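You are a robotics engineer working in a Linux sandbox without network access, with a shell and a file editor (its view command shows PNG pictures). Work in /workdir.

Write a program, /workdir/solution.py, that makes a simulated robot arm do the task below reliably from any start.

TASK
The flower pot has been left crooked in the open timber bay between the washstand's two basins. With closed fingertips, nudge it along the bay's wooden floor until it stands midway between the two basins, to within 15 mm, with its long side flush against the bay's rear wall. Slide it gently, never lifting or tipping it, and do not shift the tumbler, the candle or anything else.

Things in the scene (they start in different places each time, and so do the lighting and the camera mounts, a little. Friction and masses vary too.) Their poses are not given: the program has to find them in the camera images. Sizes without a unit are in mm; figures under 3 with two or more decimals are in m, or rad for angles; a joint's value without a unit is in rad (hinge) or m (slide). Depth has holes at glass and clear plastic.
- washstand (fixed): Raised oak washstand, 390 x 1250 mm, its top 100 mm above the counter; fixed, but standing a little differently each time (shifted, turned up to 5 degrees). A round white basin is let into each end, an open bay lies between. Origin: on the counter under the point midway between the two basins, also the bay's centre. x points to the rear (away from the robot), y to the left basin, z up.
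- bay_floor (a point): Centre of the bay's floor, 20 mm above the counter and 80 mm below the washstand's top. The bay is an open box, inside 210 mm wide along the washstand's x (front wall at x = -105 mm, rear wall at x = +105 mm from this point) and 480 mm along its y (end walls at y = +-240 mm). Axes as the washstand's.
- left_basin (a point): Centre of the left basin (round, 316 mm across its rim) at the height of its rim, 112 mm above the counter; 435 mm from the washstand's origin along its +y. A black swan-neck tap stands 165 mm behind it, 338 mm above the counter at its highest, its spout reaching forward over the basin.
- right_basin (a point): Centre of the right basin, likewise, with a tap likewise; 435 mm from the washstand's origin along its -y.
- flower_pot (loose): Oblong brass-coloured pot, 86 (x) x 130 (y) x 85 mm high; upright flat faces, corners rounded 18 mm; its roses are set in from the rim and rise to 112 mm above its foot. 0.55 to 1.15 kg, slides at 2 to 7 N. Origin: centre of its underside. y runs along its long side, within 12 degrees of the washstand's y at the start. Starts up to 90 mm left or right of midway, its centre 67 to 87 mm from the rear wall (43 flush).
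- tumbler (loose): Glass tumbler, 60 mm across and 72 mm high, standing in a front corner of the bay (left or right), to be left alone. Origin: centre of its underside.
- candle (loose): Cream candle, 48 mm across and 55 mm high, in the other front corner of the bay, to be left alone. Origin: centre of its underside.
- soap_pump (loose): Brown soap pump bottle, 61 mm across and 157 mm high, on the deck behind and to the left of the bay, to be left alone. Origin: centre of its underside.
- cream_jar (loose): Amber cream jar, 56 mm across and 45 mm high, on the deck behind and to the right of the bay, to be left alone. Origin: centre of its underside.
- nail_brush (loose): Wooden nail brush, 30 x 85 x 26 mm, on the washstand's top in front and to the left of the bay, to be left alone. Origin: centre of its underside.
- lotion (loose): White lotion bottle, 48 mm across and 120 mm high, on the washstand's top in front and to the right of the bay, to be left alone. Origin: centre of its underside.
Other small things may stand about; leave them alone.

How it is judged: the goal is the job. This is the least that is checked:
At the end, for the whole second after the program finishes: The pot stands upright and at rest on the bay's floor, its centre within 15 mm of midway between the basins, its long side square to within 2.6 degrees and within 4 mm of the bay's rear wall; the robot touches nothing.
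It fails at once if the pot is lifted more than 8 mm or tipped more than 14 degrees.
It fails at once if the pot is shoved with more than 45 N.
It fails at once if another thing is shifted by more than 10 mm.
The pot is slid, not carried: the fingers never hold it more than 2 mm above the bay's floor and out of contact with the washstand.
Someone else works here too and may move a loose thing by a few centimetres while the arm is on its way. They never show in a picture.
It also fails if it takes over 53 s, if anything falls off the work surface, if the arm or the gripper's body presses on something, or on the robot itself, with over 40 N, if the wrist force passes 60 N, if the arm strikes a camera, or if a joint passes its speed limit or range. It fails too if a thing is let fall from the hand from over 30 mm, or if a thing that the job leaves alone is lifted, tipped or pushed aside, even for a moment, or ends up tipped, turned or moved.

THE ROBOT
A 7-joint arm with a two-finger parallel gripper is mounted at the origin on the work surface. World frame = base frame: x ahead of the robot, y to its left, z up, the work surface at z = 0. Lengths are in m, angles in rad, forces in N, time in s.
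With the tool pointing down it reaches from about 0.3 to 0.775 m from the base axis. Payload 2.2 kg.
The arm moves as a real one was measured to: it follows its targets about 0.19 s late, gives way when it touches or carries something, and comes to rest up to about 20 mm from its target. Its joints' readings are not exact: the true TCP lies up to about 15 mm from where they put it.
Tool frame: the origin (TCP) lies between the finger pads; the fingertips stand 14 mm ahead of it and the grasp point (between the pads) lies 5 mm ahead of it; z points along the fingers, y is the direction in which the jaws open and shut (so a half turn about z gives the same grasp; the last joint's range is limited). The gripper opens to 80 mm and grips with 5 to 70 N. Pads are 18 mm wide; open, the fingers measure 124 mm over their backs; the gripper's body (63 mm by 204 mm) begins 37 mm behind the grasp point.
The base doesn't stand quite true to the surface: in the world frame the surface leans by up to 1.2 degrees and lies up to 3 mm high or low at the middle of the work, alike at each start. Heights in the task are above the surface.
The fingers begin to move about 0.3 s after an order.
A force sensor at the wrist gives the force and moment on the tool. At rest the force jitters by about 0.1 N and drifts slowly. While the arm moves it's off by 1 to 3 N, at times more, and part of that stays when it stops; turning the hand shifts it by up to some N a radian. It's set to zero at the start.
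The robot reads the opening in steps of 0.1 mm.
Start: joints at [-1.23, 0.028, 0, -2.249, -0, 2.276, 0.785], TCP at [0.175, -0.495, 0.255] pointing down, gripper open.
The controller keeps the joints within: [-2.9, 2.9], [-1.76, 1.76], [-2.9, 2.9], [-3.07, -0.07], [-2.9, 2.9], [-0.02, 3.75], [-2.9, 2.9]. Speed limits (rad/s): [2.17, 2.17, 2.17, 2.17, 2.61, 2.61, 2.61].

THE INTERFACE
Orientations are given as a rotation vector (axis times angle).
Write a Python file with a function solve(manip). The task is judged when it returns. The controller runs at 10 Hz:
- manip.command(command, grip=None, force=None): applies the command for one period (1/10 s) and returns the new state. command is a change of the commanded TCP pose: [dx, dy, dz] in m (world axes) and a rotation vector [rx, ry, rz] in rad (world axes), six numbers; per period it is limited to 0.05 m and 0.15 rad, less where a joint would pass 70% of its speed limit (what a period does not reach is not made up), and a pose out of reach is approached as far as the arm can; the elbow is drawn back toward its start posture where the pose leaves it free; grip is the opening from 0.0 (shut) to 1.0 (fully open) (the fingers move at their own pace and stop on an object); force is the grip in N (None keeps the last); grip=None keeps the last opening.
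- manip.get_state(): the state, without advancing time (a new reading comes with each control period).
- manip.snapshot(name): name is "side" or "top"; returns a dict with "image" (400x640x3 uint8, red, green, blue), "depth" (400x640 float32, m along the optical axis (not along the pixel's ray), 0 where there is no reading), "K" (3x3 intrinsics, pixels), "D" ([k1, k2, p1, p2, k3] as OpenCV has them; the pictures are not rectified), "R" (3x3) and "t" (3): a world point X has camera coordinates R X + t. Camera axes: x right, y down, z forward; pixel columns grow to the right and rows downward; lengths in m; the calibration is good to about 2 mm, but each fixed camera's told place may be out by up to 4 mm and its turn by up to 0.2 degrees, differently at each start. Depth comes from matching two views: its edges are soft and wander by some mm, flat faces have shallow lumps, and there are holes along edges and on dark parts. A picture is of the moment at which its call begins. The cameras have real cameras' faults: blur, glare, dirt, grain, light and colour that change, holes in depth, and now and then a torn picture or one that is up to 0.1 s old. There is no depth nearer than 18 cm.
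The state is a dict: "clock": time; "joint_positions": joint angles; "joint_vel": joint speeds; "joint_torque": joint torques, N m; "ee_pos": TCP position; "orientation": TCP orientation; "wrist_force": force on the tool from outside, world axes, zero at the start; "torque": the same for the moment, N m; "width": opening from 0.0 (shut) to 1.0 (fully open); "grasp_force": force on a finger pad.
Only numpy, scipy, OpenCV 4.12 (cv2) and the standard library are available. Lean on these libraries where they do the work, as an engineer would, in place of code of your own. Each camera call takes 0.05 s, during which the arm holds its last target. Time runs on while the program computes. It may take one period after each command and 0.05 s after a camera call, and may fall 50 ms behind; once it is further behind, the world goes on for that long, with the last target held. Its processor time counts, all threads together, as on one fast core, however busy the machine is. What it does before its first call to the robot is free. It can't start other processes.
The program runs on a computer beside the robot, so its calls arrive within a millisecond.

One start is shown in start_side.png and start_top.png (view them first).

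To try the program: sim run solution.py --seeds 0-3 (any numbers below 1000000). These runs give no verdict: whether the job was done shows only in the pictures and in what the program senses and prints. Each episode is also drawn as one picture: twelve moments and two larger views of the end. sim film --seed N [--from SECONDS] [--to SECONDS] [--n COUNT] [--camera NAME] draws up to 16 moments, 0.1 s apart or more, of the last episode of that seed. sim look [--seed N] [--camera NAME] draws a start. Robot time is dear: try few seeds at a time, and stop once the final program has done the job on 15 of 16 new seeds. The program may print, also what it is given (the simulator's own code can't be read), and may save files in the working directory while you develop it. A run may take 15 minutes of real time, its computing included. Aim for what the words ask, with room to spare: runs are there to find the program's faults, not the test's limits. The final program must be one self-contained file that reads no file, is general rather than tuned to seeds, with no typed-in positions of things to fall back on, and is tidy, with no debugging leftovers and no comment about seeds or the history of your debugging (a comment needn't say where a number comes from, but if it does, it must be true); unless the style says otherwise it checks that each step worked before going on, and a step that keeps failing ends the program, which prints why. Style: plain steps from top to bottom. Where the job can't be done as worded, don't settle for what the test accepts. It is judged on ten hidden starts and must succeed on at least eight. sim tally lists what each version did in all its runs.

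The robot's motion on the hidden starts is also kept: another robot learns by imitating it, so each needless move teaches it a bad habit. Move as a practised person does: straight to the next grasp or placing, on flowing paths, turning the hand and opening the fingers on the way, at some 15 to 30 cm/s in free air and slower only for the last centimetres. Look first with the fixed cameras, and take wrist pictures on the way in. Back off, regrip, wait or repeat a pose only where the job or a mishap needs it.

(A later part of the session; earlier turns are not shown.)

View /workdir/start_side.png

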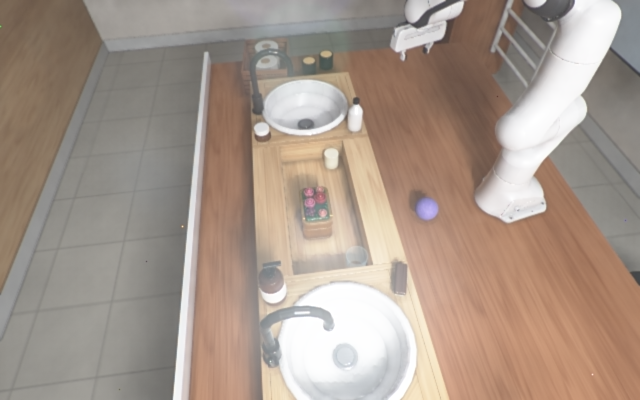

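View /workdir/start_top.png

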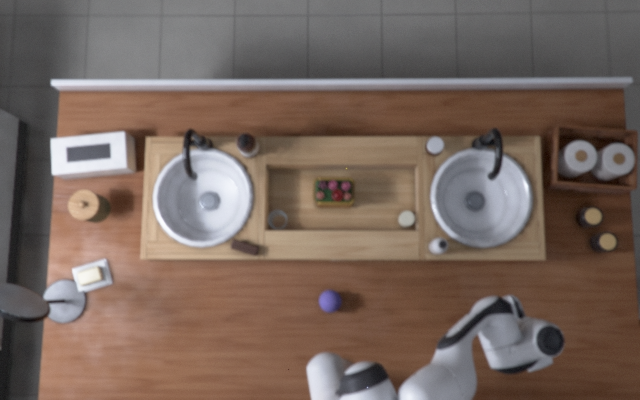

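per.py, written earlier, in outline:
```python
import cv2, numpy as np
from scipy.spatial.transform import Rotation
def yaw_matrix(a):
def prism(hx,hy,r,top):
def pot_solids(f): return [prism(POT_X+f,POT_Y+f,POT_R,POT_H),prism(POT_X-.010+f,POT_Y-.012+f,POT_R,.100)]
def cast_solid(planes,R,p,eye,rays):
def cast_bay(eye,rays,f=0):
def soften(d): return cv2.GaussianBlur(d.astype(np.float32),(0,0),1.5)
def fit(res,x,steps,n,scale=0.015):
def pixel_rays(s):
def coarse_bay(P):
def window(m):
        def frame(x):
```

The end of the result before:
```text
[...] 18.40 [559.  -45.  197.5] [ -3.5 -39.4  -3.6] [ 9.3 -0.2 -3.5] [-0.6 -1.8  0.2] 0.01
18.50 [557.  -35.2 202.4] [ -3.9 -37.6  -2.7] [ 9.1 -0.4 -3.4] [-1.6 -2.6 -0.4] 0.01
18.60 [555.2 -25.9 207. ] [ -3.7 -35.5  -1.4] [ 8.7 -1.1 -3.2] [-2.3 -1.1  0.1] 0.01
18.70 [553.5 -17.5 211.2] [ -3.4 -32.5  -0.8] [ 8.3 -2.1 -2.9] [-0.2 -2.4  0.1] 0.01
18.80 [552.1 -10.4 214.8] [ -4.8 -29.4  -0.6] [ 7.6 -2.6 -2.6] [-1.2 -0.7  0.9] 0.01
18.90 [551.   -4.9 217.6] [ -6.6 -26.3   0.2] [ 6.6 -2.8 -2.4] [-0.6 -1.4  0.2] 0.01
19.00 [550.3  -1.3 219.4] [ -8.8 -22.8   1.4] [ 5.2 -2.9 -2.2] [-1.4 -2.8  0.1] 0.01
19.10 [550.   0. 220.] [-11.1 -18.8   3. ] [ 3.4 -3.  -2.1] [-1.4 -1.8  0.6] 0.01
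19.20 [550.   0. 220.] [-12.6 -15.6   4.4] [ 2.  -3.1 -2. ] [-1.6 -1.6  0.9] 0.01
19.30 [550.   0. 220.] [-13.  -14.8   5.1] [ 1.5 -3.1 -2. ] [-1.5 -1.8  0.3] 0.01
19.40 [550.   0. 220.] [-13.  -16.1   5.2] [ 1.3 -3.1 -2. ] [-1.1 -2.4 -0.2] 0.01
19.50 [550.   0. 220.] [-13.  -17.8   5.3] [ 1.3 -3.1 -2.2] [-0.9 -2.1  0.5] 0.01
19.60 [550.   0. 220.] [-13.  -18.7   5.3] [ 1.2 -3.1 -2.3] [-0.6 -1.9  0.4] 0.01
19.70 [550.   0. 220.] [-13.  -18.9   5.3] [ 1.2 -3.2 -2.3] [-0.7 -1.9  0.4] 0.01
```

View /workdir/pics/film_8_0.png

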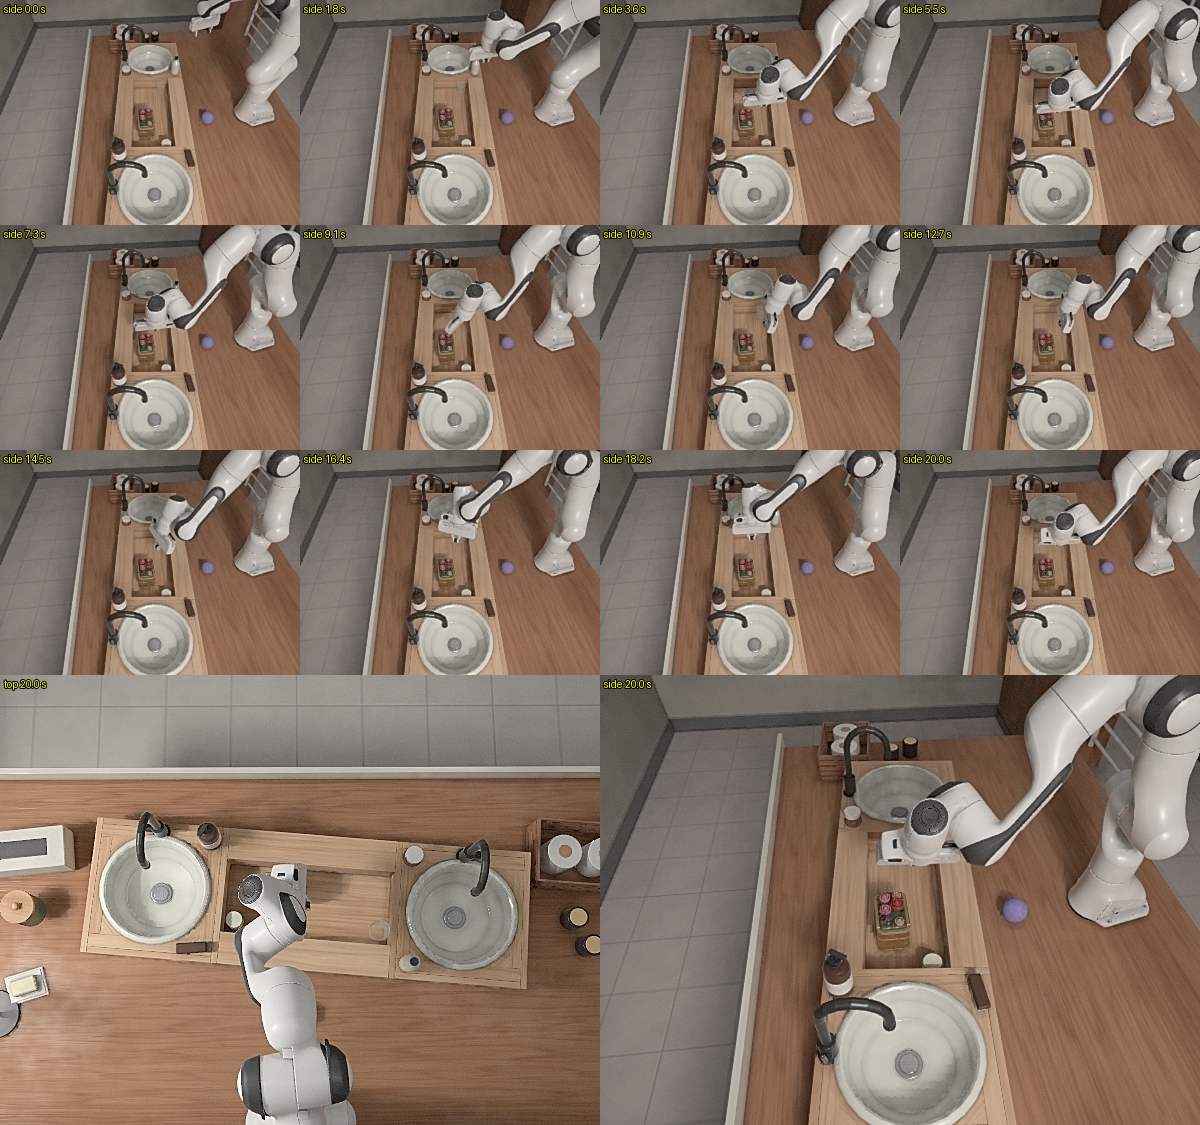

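```bash
cd /workdir; rm data/m_*; cat > e3.py <<'E'
import pickle,glob,numpy as np,cv2
from per import *
Ro=Rotation
np.set_printoptions(linewidth=220,suppress=True,precision=2)
rows=[];pl=[]
for f in sorted(glob.glob('data/r_*')):
  d=pickle.load(open(f,'rb'))
  if not rows:
    for q,Q,s in d['log'][16:44]+d['log'][44::8]: print('%.2f'%s['clock'],s['joint_positions'],s['joint_vel'])
  for n in('top','side'):
    row=[]
    for st,sh in d['shots']:
        s=sh[n][0]; u=s['K']@(s['R']@(st['ee_pos']+[0,0,.05])+s['t']); u=(u[:2]/u[2]).astype(int)
        W=np.s_[max(u[1]-60,0):max(u[1]-60,0)+120,u[0]-60:u[0]+60]
        row.append(cv2.resize(s['image'][W][...,::-1],(360,360),interpolation=cv2.INTER_CUBIC))
    rows.append(np.hstack(row))
  ims=[np.full((560,560,3),255,np.uint8) for i in range(3)]
  for k,(st,sh) in enumerate(d['shots']):
    for n in ('top','side'):
      for s in sh[n][:1]:
        eye,rays=pixel_rays(s); dp=s['depth']; g=cv2.morphologyEx(dp,cv2.MORPH_GRADIENT,np.ones((3,3)))
        P=(eye+rays*dp[...,None])[(dp>0)&(g<.02)]
        T=(P-st['ee_pos'])@Ro.from_rotvec(st['orientation']).as_matrix(); T=T[(abs(T[:,:2])<.13).all(1)&(T[:,2]>-.2)&(T[:,2]<.02)]
        col=[(255,0,0),(0,160,0),(0,0,255),(200,0,200),(0,160,200)][k]
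        for im,(a,b,m) in zip(ims,((0,2,abs(T[:,1])>.05),(1,2,abs(T[:,0])<.04),(1,0,T[:,2]>-.11))):
            for p in T[m]: cv2.circle(im,(int(280+p[a]*2000),int((460 if b==2 else 280)+p[b]*2000)),1,col,-1)
  for i,im in enumerate(ims):
    for v in range(0,560,40): im[:,v]//=2; im[v+(20 if i<2 else 0)]//=2
  pl.append(np.hstack(ims))
cv2.imwrite('v.png',np.vstack(rows)); cv2.imwrite('v2.png',np.vstack(pl))
E
python3 e3.py
```

View /workdir/v.png

View /workdir/v2.png

```text
1.90 [-0.88 -0.45  0.52 -2.67 -0.01  2.39  1.87] [ 0.27 -0.11  0.49  0.   -0.09 -0.04  0.98]
2.00 [-0.86 -0.46  0.57 -2.67 -0.02  2.38  1.96] [ 0.23 -0.04  0.44  0.08 -0.13 -0.13  0.91]
2.10 [-0.84 -0.46  0.61 -2.66 -0.04  2.37  2.05] [ 0.19  0.    0.37  0.16 -0.16 -0.18  0.81]
2.20 [-0.82 -0.46  0.64 -2.64 -0.06  2.35  2.12] [ 0.16  0.    0.29  0.18 -0.17 -0.2   0.68]
2.30 [-0.8  -0.46  0.67 -2.62 -0.07  2.33  2.19] [ 0.15  0.04  0.19  0.17 -0.18 -0.17  0.55]
2.40 [-0.79 -0.45  0.68 -2.61 -0.09  2.31  2.23] [ 0.15  0.08  0.07  0.14 -0.17 -0.12  0.4 ]
2.50 [-0.77 -0.44  0.68 -2.6  -0.11  2.31  2.27] [ 0.11  0.1   0.    0.09 -0.14 -0.06  0.26]
2.60 [-0.77 -0.43  0.68 -2.59 -0.12  2.3   2.29] [ 0.08  0.13 -0.    0.06 -0.15 -0.    0.21]
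2.70 [-0.76 -0.42  0.68 -2.58 -0.14  2.3   2.31] [ 0.11  0.19 -0.    0.08 -0.19  0.    0.29]
2.80 [-0.74 -0.39  0.68 -2.57 -0.16  2.3   2.35] [ 0.16  0.29  0.01  0.13 -0.27  0.    0.42]
2.90 [-0.73 -0.36  0.69 -2.56 -0.19  2.3   2.4 ] [ 0.13  0.41  0.14  0.2  -0.36 -0.    0.58]
3.00 [-0.72 -0.31  0.71 -2.53 -0.23  2.3   2.46] [ 0.1   0.55  0.25  0.28 -0.48  0.    0.74]
3.10 [-0.71 -0.25  0.73 -2.5  -0.29  2.3   2.55] [ 0.11  0.68  0.26  0.35 -0.61 -0.    0.86]
3.20 [-0.69 -0.17  0.76 -2.46 -0.36  2.3   2.64] [ 0.14  0.8   0.24  0.42 -0.72 -0.05  0.93]
3.30 [-0.68 -0.09  0.78 -2.42 -0.43  2.29  2.73] [ 0.24  0.89  0.13  0.5  -0.74 -0.15  0.91]
3.40 [-0.62 -0.    0.76 -2.36 -0.5   2.27  2.81] [ 0.9   0.86 -0.59  0.57 -0.5  -0.15  0.68]
3.50 [-0.51  0.07  0.67 -2.31 -0.52  2.26  2.85] [ 1.36  0.63 -1.23  0.46 -0.06 -0.04  0.21]
3.60 [-0.36  0.13  0.53 -2.27 -0.52  2.26  2.86] [ 1.48  0.43 -1.43  0.35  0.   -0.    0.05]
3.70 [-0.21  0.16  0.39 -2.24 -0.52  2.26  2.87] [ 1.49  0.34 -1.4   0.31  0.06 -0.    0.04]
3.80 [-0.07  0.2   0.26 -2.21 -0.51  2.26  2.87] [ 1.33  0.31 -1.18  0.31  0.17  0.    0.02]
3.90 [ 0.04  0.22  0.16 -2.18 -0.49  2.26  2.87] [ 0.92  0.27 -0.75  0.27  0.15  0.    0.04]
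4.00 [ 0.11  0.25  0.11 -2.15 -0.48  2.26  2.88] [ 0.48  0.18 -0.36  0.18  0.08  0.    0.03]
4.10 [ 0.14  0.26  0.08 -2.14 -0.48  2.26  2.88] [ 0.18  0.09 -0.15  0.09  0.03 -0.   -0.  ]
4.20 [ 0.15  0.27  0.07 -2.13 -0.47  2.26  2.88] [ 0.06  0.02 -0.08  0.03  0.02 -0.    0.  ]
4.30 [ 0.16  0.27  0.06 -2.13 -0.47  2.26  2.88] [ 0.04 -0.   -0.07  0.01  0.01 -0.    0.  ]
4.40 [ 0.16  0.27  0.06 -2.13 -0.47  2.26  2.88] [ 0.04  0.   -0.06  0.    0.02 -0.   -0.  ]
4.50 [ 0.17  0.27  0.05 -2.13 -0.47  2.26  2.88] [ 0.06 -0.   -0.06  0.    0.02 -0.   -0.  ]
4.90 [ 0.18  0.27  0.04 -2.13 -0.47  2.26  2.88] [ 0.   -0.   -0.01 -0.   -0.   -0.    0.  ]
5.00 [ 0.18  0.27  0.04 -2.13 -0.47  2.26  2.88] [ 0.02 -0.   -0.05  0.   -0.    0.    0.  ]
5.80 [ 0.19  0.27 -0.02 -2.13 -0.47  2.26  2.86] [-0.   -0.   -0.06 -0.    0.    0.   -0.06]
6.60 [ 0.19  0.27 -0.06 -2.14 -0.47  2.27  2.81] [-0.   -0.   -0.06 -0.01  0.    0.03 -0.05]
7.40 [ 0.19  0.27 -0.09 -2.14 -0.47  2.29  2.79] [ 0. -0. -0. -0.  0. -0.  0.]
8.20 [ 0.12  0.2  -0.1  -2.3  -0.56  2.56  2.34] [-0.2  -0.18 -0.01 -0.36 -0.14  0.58 -1.04]
9.00 [ 0.07  0.14 -0.1  -2.39 -0.57  2.7   2.06] [-0. -0. -0. -0. -0.  0. -0.]
10.10 [-0.01  0.09 -0.06 -2.54 -0.36  2.92  1.35] [-0.16 -0.15  0.18 -0.29  1.02  0.28 -1.84]
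10.90 [-0.03  0.04 -0.01 -2.61 -0.03  2.97  0.82] [ 0. -0.  0.  0.  0. -0. -0.]
12.00 [-0.03  0.04 -0.01 -2.6  -0.03  2.97  0.82] [ 0.    0.01  0.    0.04 -0.   -0.   -0.  ]
12.80 [-0.03  0.08 -0.01 -2.54 -0.03  2.97  0.82] [-0.    0.06  0.    0.08  0.    0.    0.  ]
13.60 [-0.03  0.13 -0.01 -2.49 -0.03  2.97  0.82] [-0.    0.01 -0.    0.   -0.    0.   -0.  ]
14.40 [-0.18  0.13  0.14 -2.48  0.29  2.93  0.24] [-0.49 -0.    0.42  0.09  0.86 -0.28 -1.81]
15.20 [-0.33  0.13  0.23 -2.42  0.51  2.74 -0.47] [ 0.   -0.   -0.    0.    0.   -0.   -0.02]
16.30 [-0.36  0.15  0.19 -2.33  0.52  2.57 -0.8 ] [-0.22  0.18 -0.09  0.39 -0.09 -0.65 -1.16]
17.10 [-0.45  0.29  0.17 -2.11  0.4   2.3  -1.25] [-0.    0.    0.    0.01 -0.   -0.01 -0.02]
18.20 [-0.38  0.27  0.15 -2.12  0.22  2.34 -1.11] [ 0.39 -0.16 -0.09 -0.13 -0.82  0.25  0.86]
19.00 [-0.05  0.14  0.1  -2.21 -0.56  2.28 -0.3 ] [ 0.26 -0.05  0.   -0.   -0.51 -0.33  0.54]
```

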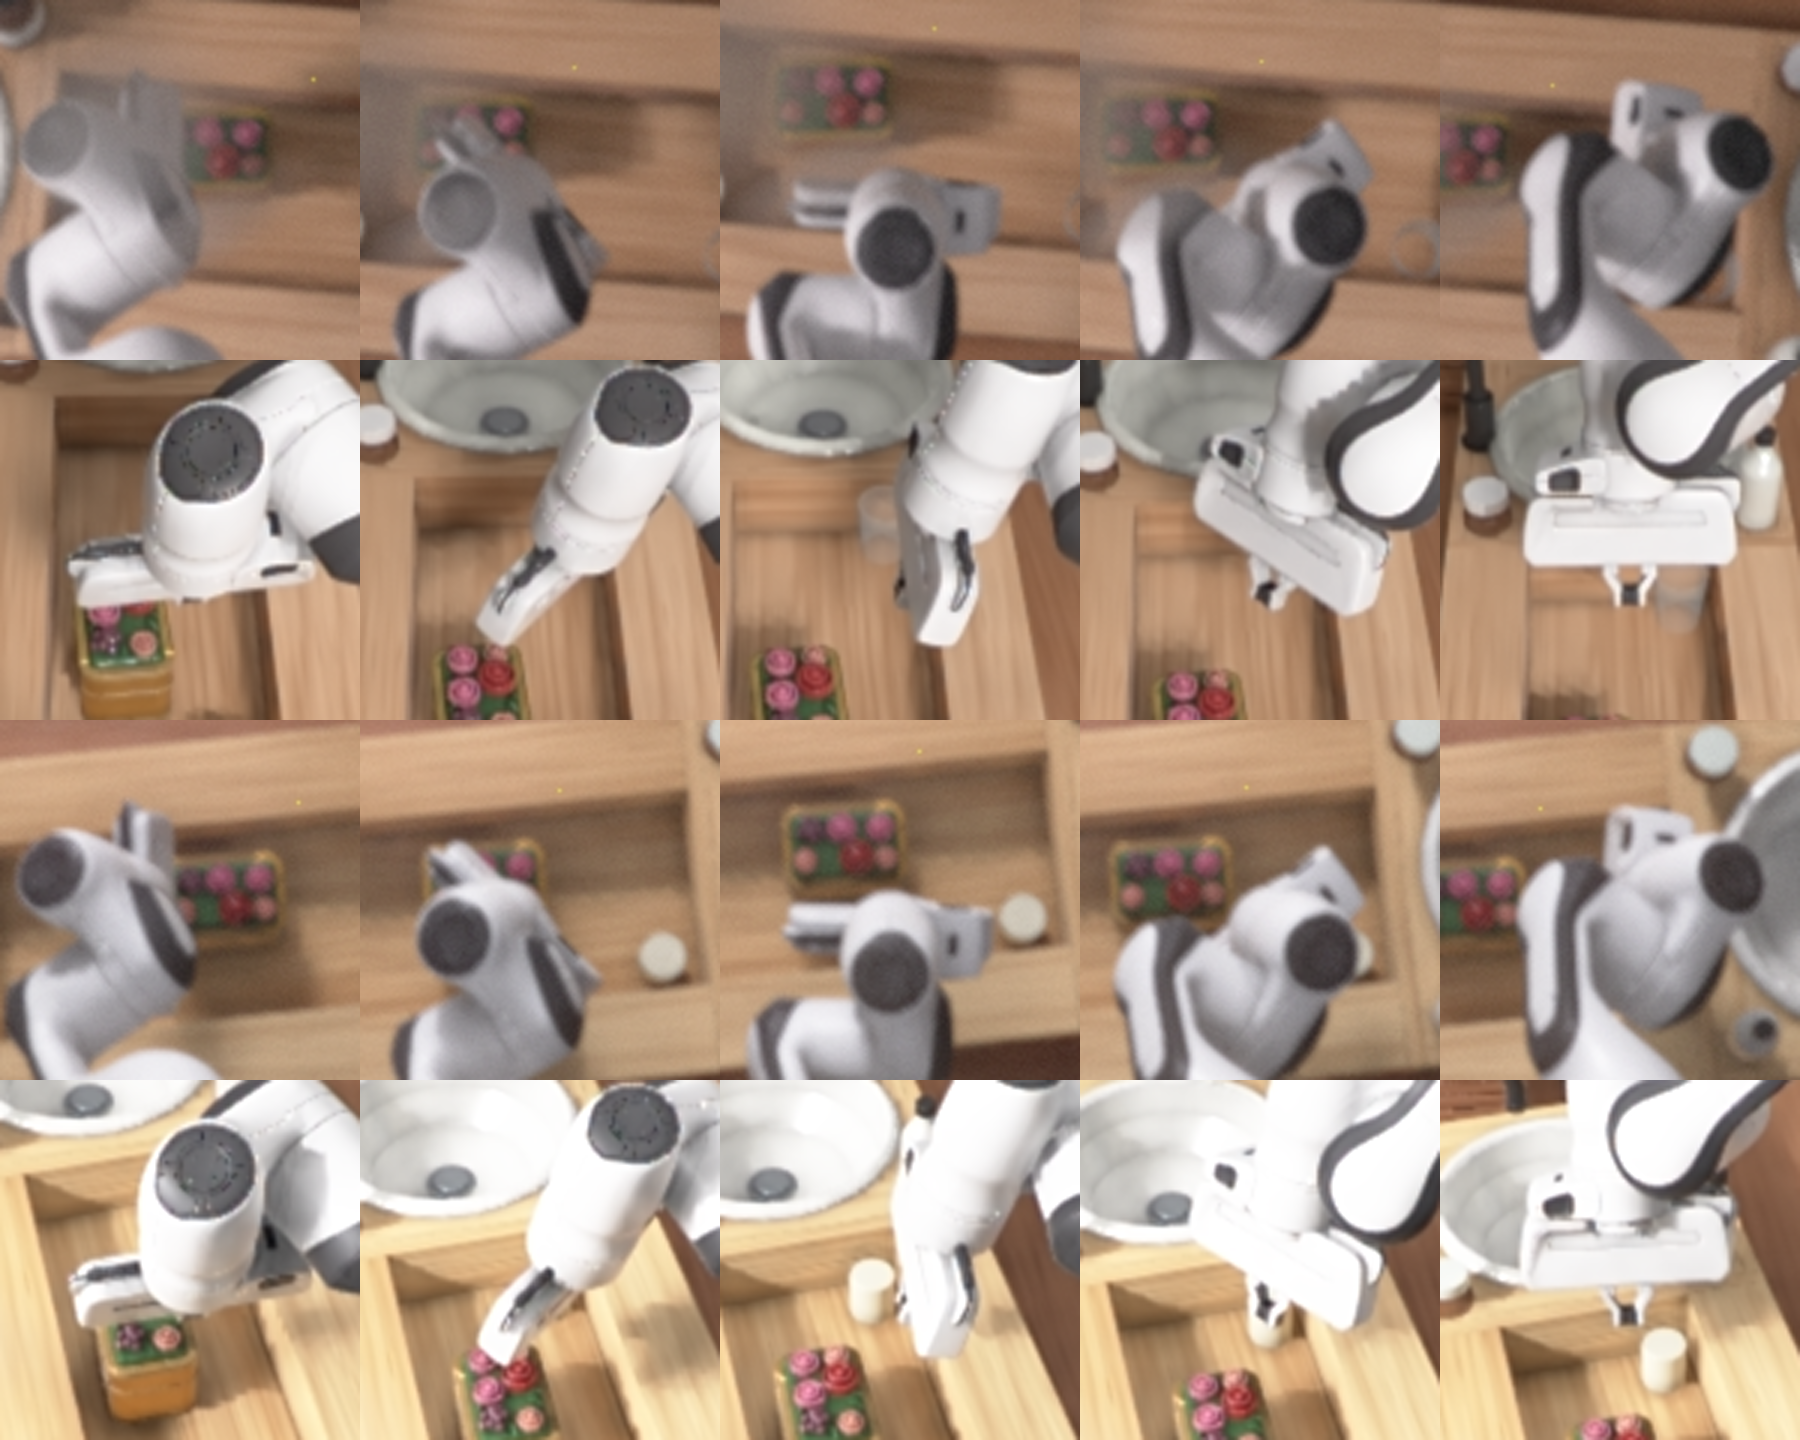

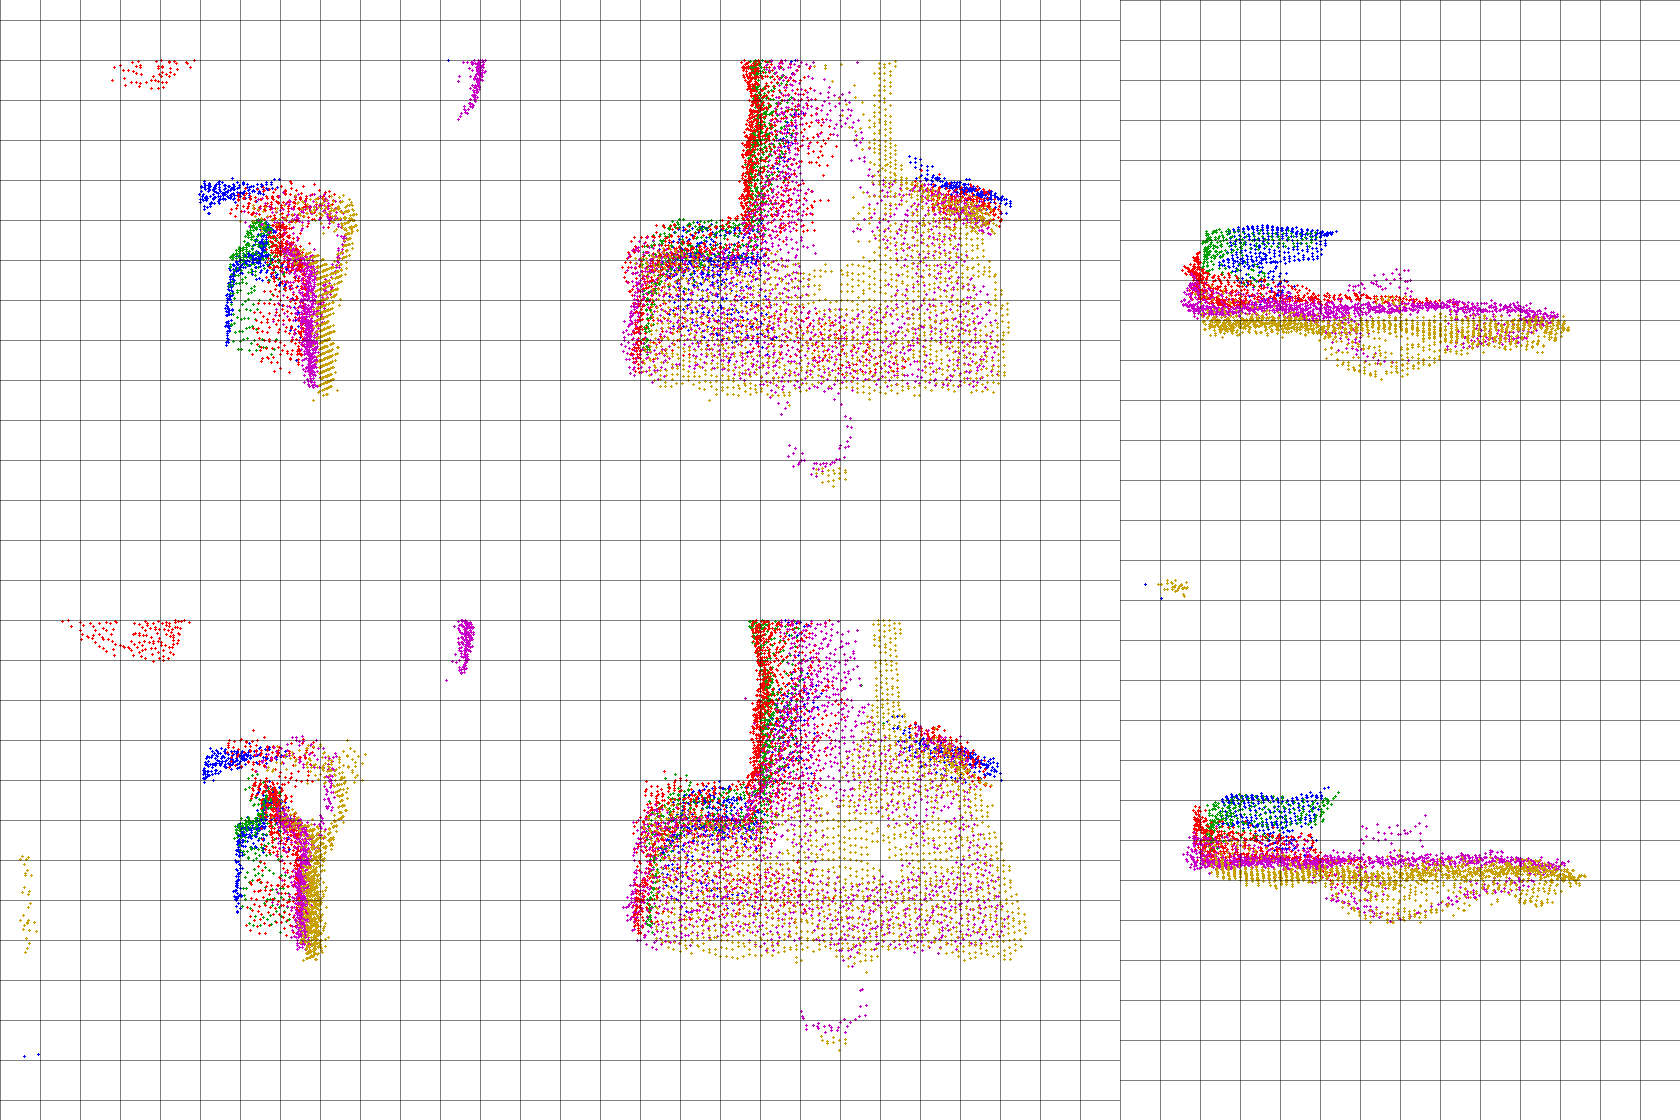

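```bash
cd /workdir; cat > head.py <<'E'
"""Nudge the flower pot to the middle of the bay, flush against its rear wall.

Everything is planned in the bay frame: origin at the centre of the bay's floor,
x to the rear, y to the left, z up. The bay, the pot and the hand are found by
drawing their shapes as the depth cameras would see them and fitting the drawing
to the pictures, so the errors of the camera mounts and of the joints drop out.
"""
from collections import deque

import cv2
import numpy as np
from scipy.spatial.transform import Rotation

# The scene (m). X and Y are half sizes; heights are above the bay's floor.
BAY_X, BAY_Y, DECK = 0.105, 0.240, 0.080
FLOOR_ABOVE_COUNTER = 0.020
POT_X, POT_Y, POT_CORNER, POT_RIM, ROSES = 0.043, 0.065, 0.018, 0.085, 0.112
FLUSH_X = BAY_X - POT_X


class Failure(Exception):
    """A step could not be completed."""


# ---------------------------------------------------------------- shapes

def yaw_matrix(angle):
    c, s = np.cos(angle), np.sin(angle)
    return np.array([[c, -s, 0], [s, c, 0], [0, 0, 1]])


def prism(half_x, half_y, corner, z0, z1, y=0.0):
    """An upright block with cut corners, as the middles and half widths of five slabs."""
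    diagonal = (half_x + half_y - 2 * corner) * np.sqrt(0.5) + corner
    return SLABS @ (0, y, (z0 + z1) / 2), np.array([half_x, half_y, diagonal, diagonal, (z1 - z0) / 2])


SLABS = np.array([[1, 0, 0], [0, 1, 0], [0.7071, 0.7071, 0], [0.7071, -0.7071, 0], [0, 0, 1]])
POT_SHAPE = [prism(POT_X, POT_Y, POT_CORNER, 0, POT_RIM),
             prism(POT_X - 0.010, POT_Y - 0.012, POT_CORNER, POT_RIM, 0.100)]
# In the tool's axes, from the fingertips: fingers, body, wrist, and the wrist's side lobe.
HAND_SHAPE = [prism(0.009, 0.016, 0.004, -0.046, 0),
              prism(0.019, 0.099, 0.010, -0.114, -0.046),
              prism(0.042, 0.042, 0.042, -0.300, -0.125),
              prism(0.035, 0.030, 0.012, -0.145, -0.120, y=0.055)]
FAR = 9.0


def draw_shape(shape, rotation, position, eye, rays):
    """The depth at which each ray meets the shape, FAR where it misses."""
    normals = SLABS @ rotation.T
    slope = 1 / (normals.astype(np.float32) @ rays.reshape(3, -1) + 1e-9)
    depth = FAR
    for middles, halves in shape:
        middle = (middles + normals @ (position - eye)).astype(np.float32)[:, None] * slope
        half = halves.astype(np.float32)[:, None] * abs(slope)
        enter, leave = (middle - half).max(0), (middle + half).min(0)
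        depth = np.where(enter < leave, np.minimum(enter, depth), depth)
    return depth.reshape(rays.shape[1:])


def draw_pot(pot, eye, rays):
    return draw_shape(POT_SHAPE, yaw_matrix(pot[2]), np.r_[pot[:2], 0], eye, rays)


def draw_bay(eye, rays):
    """The depth at which each ray meets the deck or the inside of the empty bay."""
    x, y, z = eye.astype(np.float32)
    dx, dy, dz = rays + 1e-9
    deck = (DECK - z) / dz
    walls = np.minimum((np.copysign(BAY_X, dx) - x) / dx, (np.copysign(BAY_Y, dy) - y) / dy)
    inside = (abs(x + deck * dx) < BAY_X) & (abs(y + deck * dy) < BAY_Y)
    return np.where(inside, np.minimum(-z / dz, walls), deck)


def soften(depth):
    """Blur a drawing as the cameras blur their depth edges."""
    return cv2.GaussianBlur(depth.astype(np.float32), (7, 7), 1.5)


def fit(residual, guess, step, schedule):
    """Robust Gauss-Newton. Drawings change pixel by pixel, so slopes are taken over
    wide steps, which shrink as the schedule says."""
    x = np.array(guess, float)
    for scale in schedule:
        steps = scale * np.array(step)
        r = residual(x)
        slopes = np.array([residual(x + s) - residual(x - s) for s in np.diag(steps)]) / 2
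        weighted = slopes / (1 + (r / (0.015 * scale)) ** 2)
        x -= steps * np.linalg.solve(weighted @ slopes.T + 1e-4 * np.eye(len(x)), weighted @ r)
    return x


# ---------------------------------------------------------------- seeing

class Camera:
    """A fixed camera. Its eye and rays are in the world frame until register() has
    found the bay, and in the bay frame after that."""

    def __init__(self, manip, name):
        self.name = name
        shots = [manip.snapshot(name) for _ in range(3)]
        self.depth = np.median([shot["depth"] for shot in shots], axis=0)
        self.K, self.R = shots[0]["K"], shots[0]["R"]
        self.eye = -self.R.T @ shots[0]["t"]
        height, width = self.depth.shape
        flat, _ = cv2.initInverseRectificationMap(self.K, np.asarray(shots[0]["D"]), None, np.eye(3),
                                                  (width, height), cv2.CV_32FC2)
        self.rays = turned(np.array([flat[..., 0], flat[..., 1], np.ones_like(self.depth)]), self.R)

    def crop(self, low, high):
        """The rays and depths in the window that shows the box from low to high."""
        corners = np.array(np.meshgrid(*zip(low, high))).reshape(3, -1).T
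        u, v, w = self.K @ self.R @ (corners - self.eye).T
        rows, cols = (slice(max(int(a.min()), 0), int(a.max()) + 1) for a in (v / w, u / w))
        return self.rays[:, rows, cols].copy(), self.depth[rows, cols]

    def points(self, rays, depth):
        return np.moveaxis(rays * depth, 0, -1) + self.eye

    def register(self, origin, yaw):
        """Fit the bay from a rough pose; returns its origin and rotation vector as seen from here."""
        reach = np.array([BAY_X + 0.05, BAY_Y + 0.035, 0])
        rays, depth = self.crop(origin - reach + (0, 0, DECK), origin + reach + (0, 0, DECK))
        at_deck = self.points(rays, (origin[2] + DECK - self.eye[2]) / rays[2])
        used = (depth > 0) & (abs((at_deck - origin) @ yaw_matrix(yaw))[..., :2] < reach[:2]).all(-1)

        def residual(pose):
            axes = Rotation.from_rotvec(pose[3:]).as_matrix()
            return (soften(draw_bay((self.eye - pose[:3]) @ axes, turned(rays, axes))) - depth)[used]

        pose = fit(residual, np.r_[origin, 0, 0, yaw], [0.002] * 3 + [0.01] * 3, (3, 2, 1, 1, 1))
        if np.mean(abs(residual(pose)) < 0.015) < 0.6:
            raise Failure(f"the bay does not fit the {self.name} camera's picture")
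        axes = Rotation.from_rotvec(pose[3:]).as_matrix()
        self.eye, self.rays, self.R = (self.eye - pose[:3]) @ axes, turned(self.rays, axes), self.R @ axes
        return pose


def turned(rays, axes):
    """The rays, expressed in other axes."""
    return np.tensordot(axes.T.astype(np.float32), rays, 1)


def search_bay(camera):
    """Rough origin and yaw of the bay: a low oblong in a raised deck, in the arm's reach."""
    cell, corner, size = 0.005, np.array([0.15, -0.6]), (160, 240)
    points = camera.points(camera.rays, camera.depth)[camera.depth > 0]
    cells = np.floor((points[:, :2] - corner) / cell).astype(int)
    keep = ((cells >= 0) & (cells < size)).all(1)
    height = points[keep, 2] - FLOOR_ABOVE_COUNTER
    raised = np.zeros(size, np.float32)
    raised[tuple(cells[keep].T)] = np.where(height < DECK / 2, -1, height < DECK + 0.03)
    half = np.array([42, 58])
    grid = np.moveaxis(np.indices(2 * half + 1), 0, -1) - half
    matches = []
    for yaw in np.radians(np.arange(-8, 9, 2)):
        away = abs(cell * grid @ yaw_matrix(yaw)[:2, :2])
        template = np.where((away < (BAY_X, BAY_Y)).all(-1), -1, (away < (0.19, 0.27)).all(-1))
        _, score, _, (j, i) = cv2.minMaxLoc(cv2.matchTemplate(raised, template.astype(np.float32), cv2.TM_CCORR))
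        matches.append((score, i, j, yaw))
    _, i, j, yaw = max(matches)
    return np.r_[corner + cell * (half + (i, j) + 0.5), FLOOR_ABOVE_COUNTER], yaw


def search_pot(camera):
    """Rough pose of the pot, the only thing in the bay that stands higher than the deck."""
    rays, depth = camera.crop((-BAY_X, -BAY_Y, DECK), (BAY_X, BAY_Y, ROSES))
    points = camera.points(rays, depth)[depth > 0]
    top = points[(abs(points - (0, 0, 0.1)) < (BAY_X - 0.015, BAY_Y - 0.015, 0.02)).all(1)]
    if len(top) < 200:
        raise Failure("there is no pot in the bay")
    return np.r_[np.median(top[:, :2], axis=0), 0]


def match(cameras, low, high, hidden, backdrop, draw, guess, step, schedule):
    """Fit draw(x, eye, rays) in front of backdrop(eye, rays) to both cameras' pictures of a box,
    leaving out the points that are hidden(). Returns x and the number of pixels that bear it out,
    or 0 if too many contradict it."""
    views = []
    for camera in cameras:
        rays, depth = camera.crop(low, high)
        blocked = cv2.dilate(np.uint8((depth > 0) & hidden(camera.points(rays, depth))), np.ones((5, 5)))
        used = (depth > 0) & (blocked == 0)
        views.append((camera.eye, rays, backdrop(camera.eye, rays), used, depth[used]))

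    def residual(x):
        return np.concatenate([soften(np.minimum(back, draw(x, eye, rays)))[used] - seen
                               for eye, rays, back, used, seen in views])

    x = fit(residual, guess, step, schedule)
    on_shape = np.concatenate([(draw(x, eye, rays) < back)[used] for eye, rays, back, used, _ in views])
    agree = np.sum(abs(residual(x)[on_shape]) < 0.025)
    return x, agree if agree > 0.7 * on_shape.sum() else 0


def locate_pot(cameras, guess, tip, axes):
    """The pot's (x, y, yaw) near a guess, or None; the hand is at tip with the given axes."""
    centre, reach = np.r_[guess[:2], 0], np.array([POT_X + 0.05, POT_Y + 0.05, 0])
    pot, support = match(
        cameras, centre - reach + (0, 0, 0.03), centre + reach + (0, 0, POT_RIM),
        hidden=lambda points: (points[..., 2] > ROSES + 0.01) | near_hand(points, tip, axes),
        backdrop=draw_bay, draw=draw_pot,
        guess=guess, step=(0.002, 0.002, 0.04), schedule=(6, 6, 4, 3, 2, 1, 1, 1))
    return pot if support > 500 else None


def near_hand(points, tip, axes):
    x, y, z = np.moveaxis((points - tip) @ axes, -1, 0)
    return np.where(z < -0.04, (abs(x) < 0.026) & (abs(y) < 0.11), (abs(x) < 0.015) & (abs(y) < 0.03) & (z < 0.01))


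def locate_hand(cameras, pot, tip, axes):
    """Where the fingertips really are, near tip, or None."""
    body, reach = tip - 0.08 * axes[:, 2], abs(axes) @ (0.04, 0.115, 0.05)
    found, support = match(
        cameras, body - reach, body + reach,
        hidden=lambda points: (points - tip) @ axes[:, 2] < -0.17,
        backdrop=lambda eye, rays: np.minimum(draw_bay(eye, rays), draw_pot(pot, eye, rays)),
        draw=lambda position, eye, rays: draw_shape(HAND_SHAPE, axes, position, eye, rays),
        guess=tip, step=(0.002, 0.002, 0.002), schedule=(4, 2, 1.5, 1, 1))
    return found if support > 400 else None
E
cat > t1.py <<'E'
import pickle,glob,time,head
from head import *
np.set_printoptions(linewidth=220,suppress=True,precision=1)
class M:
    def __init__(s,d): s.d=d; s.i=0
    def snapshot(s,n): s.i+=1; return s.d[n][s.i%len(s.d[n])]
def setup(first):
    m=M(first); cams=[Camera(m,n) for n in('top','side')]
    o,y=search_bay(cams[0]); ps=[c.register(o,y) for c in cams]
    p=np.mean(ps,0); return cams,p[:3],Rotation.from_rotvec(p[3:]).as_matrix(),ps
if __name__=='__main__':
  rows=[]
  for f in sorted(glob.glob('data/r_*')):
    d=pickle.load(open(f,'rb')); t0=time.process_time()
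    cams,o,B,ps=setup(d['first']); print('setup',time.process_time()-t0,np.array(ps)*[1e3,1e3,1e3,57,57,57])
    pot=locate_pot(cams,search_pot(cams[0]),np.array([-.4,-.5,.2]),np.eye(3)); print('pot',pot*[1e3,1e3,57.3])
    for st,sh in d['shots']:
        A=B.T@Rotation.from_rotvec(st['orientation']).as_matrix(); tip=(st['ee_pos']-o)@B+.014*A[:,2]
        row=[]
        for k in range(2):
            for c in cams: c.depth=sh[c.name][k]['depth']
            t0=time.process_time(); h=locate_hand(cams,pot,tip,A); t1=time.process_time()
            p=locate_pot(cams,pot+[.025,-.03,0] if k else pot-[.02,-.035,0],tip,A); t2=time.process_time()
            f=lambda h:None if h is None else (h-tip)*1e3
            print('hand',f(h),'top',f(locate_hand(cams[:1],pot,tip,A)),'side',f(locate_hand(cams[1:],pot,tip,A)),'pot',None if p is None else p*[1e3,1e3,57.3],'%.3f %.3f'%(t1-t0,t2-t1))
        if h is None: h=tip
        for c in cams:
            body, reach = tip - 0.08 * A[:, 2], abs(A) @ (0.04, 0.115, 0.05)
            rays,dp=c.crop(body-reach,body+reach)
            r=soften(np.minimum(np.minimum(draw_bay(c.eye,rays),draw_pot(pot,c.eye,rays)),draw_shape(HAND_SHAPE,A,h,c.eye,rays)))-dp
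            v=cv2.applyColorMap(np.clip(128+r/.04*128,0,255).astype(np.uint8),cv2.COLORMAP_TURBO); v[dp==0]=0; v[(dp>0)&((c.points(rays,dp)-tip)@A[:,2]<-.17)]=128
            im=np.zeros((360,360,3),np.uint8); v=cv2.resize(v,None,fx=3,fy=3,interpolation=0)[:360,:360]; im[:v.shape[0],:v.shape[1]]=v; row.append(im)
        rows.append(np.vstack(row))
  cv2.imwrite('v.png',np.vstack([np.hstack(rows[:5]),np.hstack(rows[5:10])]))
E
OMP_NUM_THREADS=1 python3 t1.py
```

View /workdir/v.png

```text
setup 0.6344430170000002 [[567.2 -15.4  16.5   0.8  -1.   -5.1]
 [559.7 -19.   19.9   0.7  -0.7  -4.9]]
pot [35.1 71.9  5.6]
hand [-2.4  5.9 -6. ] top None side [-2.4  8.6 -2.2] pot [33.1 72.2  5.4] 0.070 0.064
hand [-1.8  6.5 -6. ] top None side [-2.2  8.4 -3.3] pot [35.1 71.9  7.1] 0.069 0.063
hand [ -3.2  -1.  -14.1] top None side [-3.1  8.  -2.7] pot [33.3 71.9  5.3] 0.098 0.063
hand [ -1.9  -0.9 -13.8] top None side [-2.3  6.  -4.7] pot [34.4 71.9  5.9] 0.058 0.036
hand [-2.9  1.9 -6.6] top [-2.6  0.1 -0.4] side [-3.6  5.  -5.3] pot [34.6 72.6  5.3] 0.032 0.036
hand [-3.2  1.7 -6.9] top [-4.   0.8 -3.8] side [-2.8  4.9 -4. ] pot [34.9 72.7  6. ] 0.031 0.044
hand [-3.5  5.3 -6. ] top None side [-3.2  6.9 -4.4] pot [33.7 71.2  5.1] 0.058 0.038
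hand [-3.1  6.  -3.9] top None side [-3.   6.5 -3.5] pot [34.3 72.   5.2] 0.086 0.063
hand [-3.7  8.5 -3.2] top None side [-3.5  9.1 -1.8] pot [34.6 72.2  4.9] 0.032 0.036
hand [-3.8  8.  -3.9] top None side [-4.1  8.  -3.3] pot [34.3 71.7  6.3] 0.033 0.041
setup 0.3877901320000001 [[553.4  51.   24.1   0.7  -1.3   4.7]
 [556.9  38.3  16.4   0.6  -1.    4.9]]
pot [ 24.9 -16.   -1.8]
hand [-4.2 10.5  0.4] top None side [-3.9 10.9  1.3] pot [ 24.5 -16.2  -2.8] 0.049 0.045
hand [-5.2  8.9 -0.5] top None side [-4.8 10.6  2.1] pot [ 24.8 -16.2  -2. ] 0.049 0.041
hand [ -4.9   1.6 -11.5] top None side [-5.9  7.3 -1.9] pot [ 24.7 -15.6  -2.4] 0.066 0.042
hand [ -5.4   1.3 -11.5] top None side [-5.2  7.7 -1.9] pot [ 24.9 -16.4  -0.9] 0.072 0.041
hand [-6.3  4.9 -0.2] top [-3.7  3.9 -5.6] side [-7.3  5.9  0.4] pot [ 24.4 -16.   -2.2] 0.043 0.044
hand [-6.9  5.   0.8] top [-5.4  3.9 -1.3] side [-7.3  6.2  1.8] pot [ 24.3 -15.2  -4. ] 0.042 0.042
hand [-6.7  8.3 -2.2] top None side [-7.8  8.5 -2.8] pot [ 24.  -15.7  -2.4] 0.063 0.045
hand [-7.2  8.7 -0.9] top None side [-8.   7.6 -1.5] pot [ 24.7 -13.8  -1.6] 0.060 0.042
hand [-5.1  8.2 -2.4] top None side [-3.9  9.5 -0.8] pot [ 23.9 -15.7  -3.2] 0.045 0.043
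hand [-6.7  8.5 -1.2] top None side [-5.6  9.4 -0.1] pot [ 24.8 -15.   -2.9] 0.045 0.041
```

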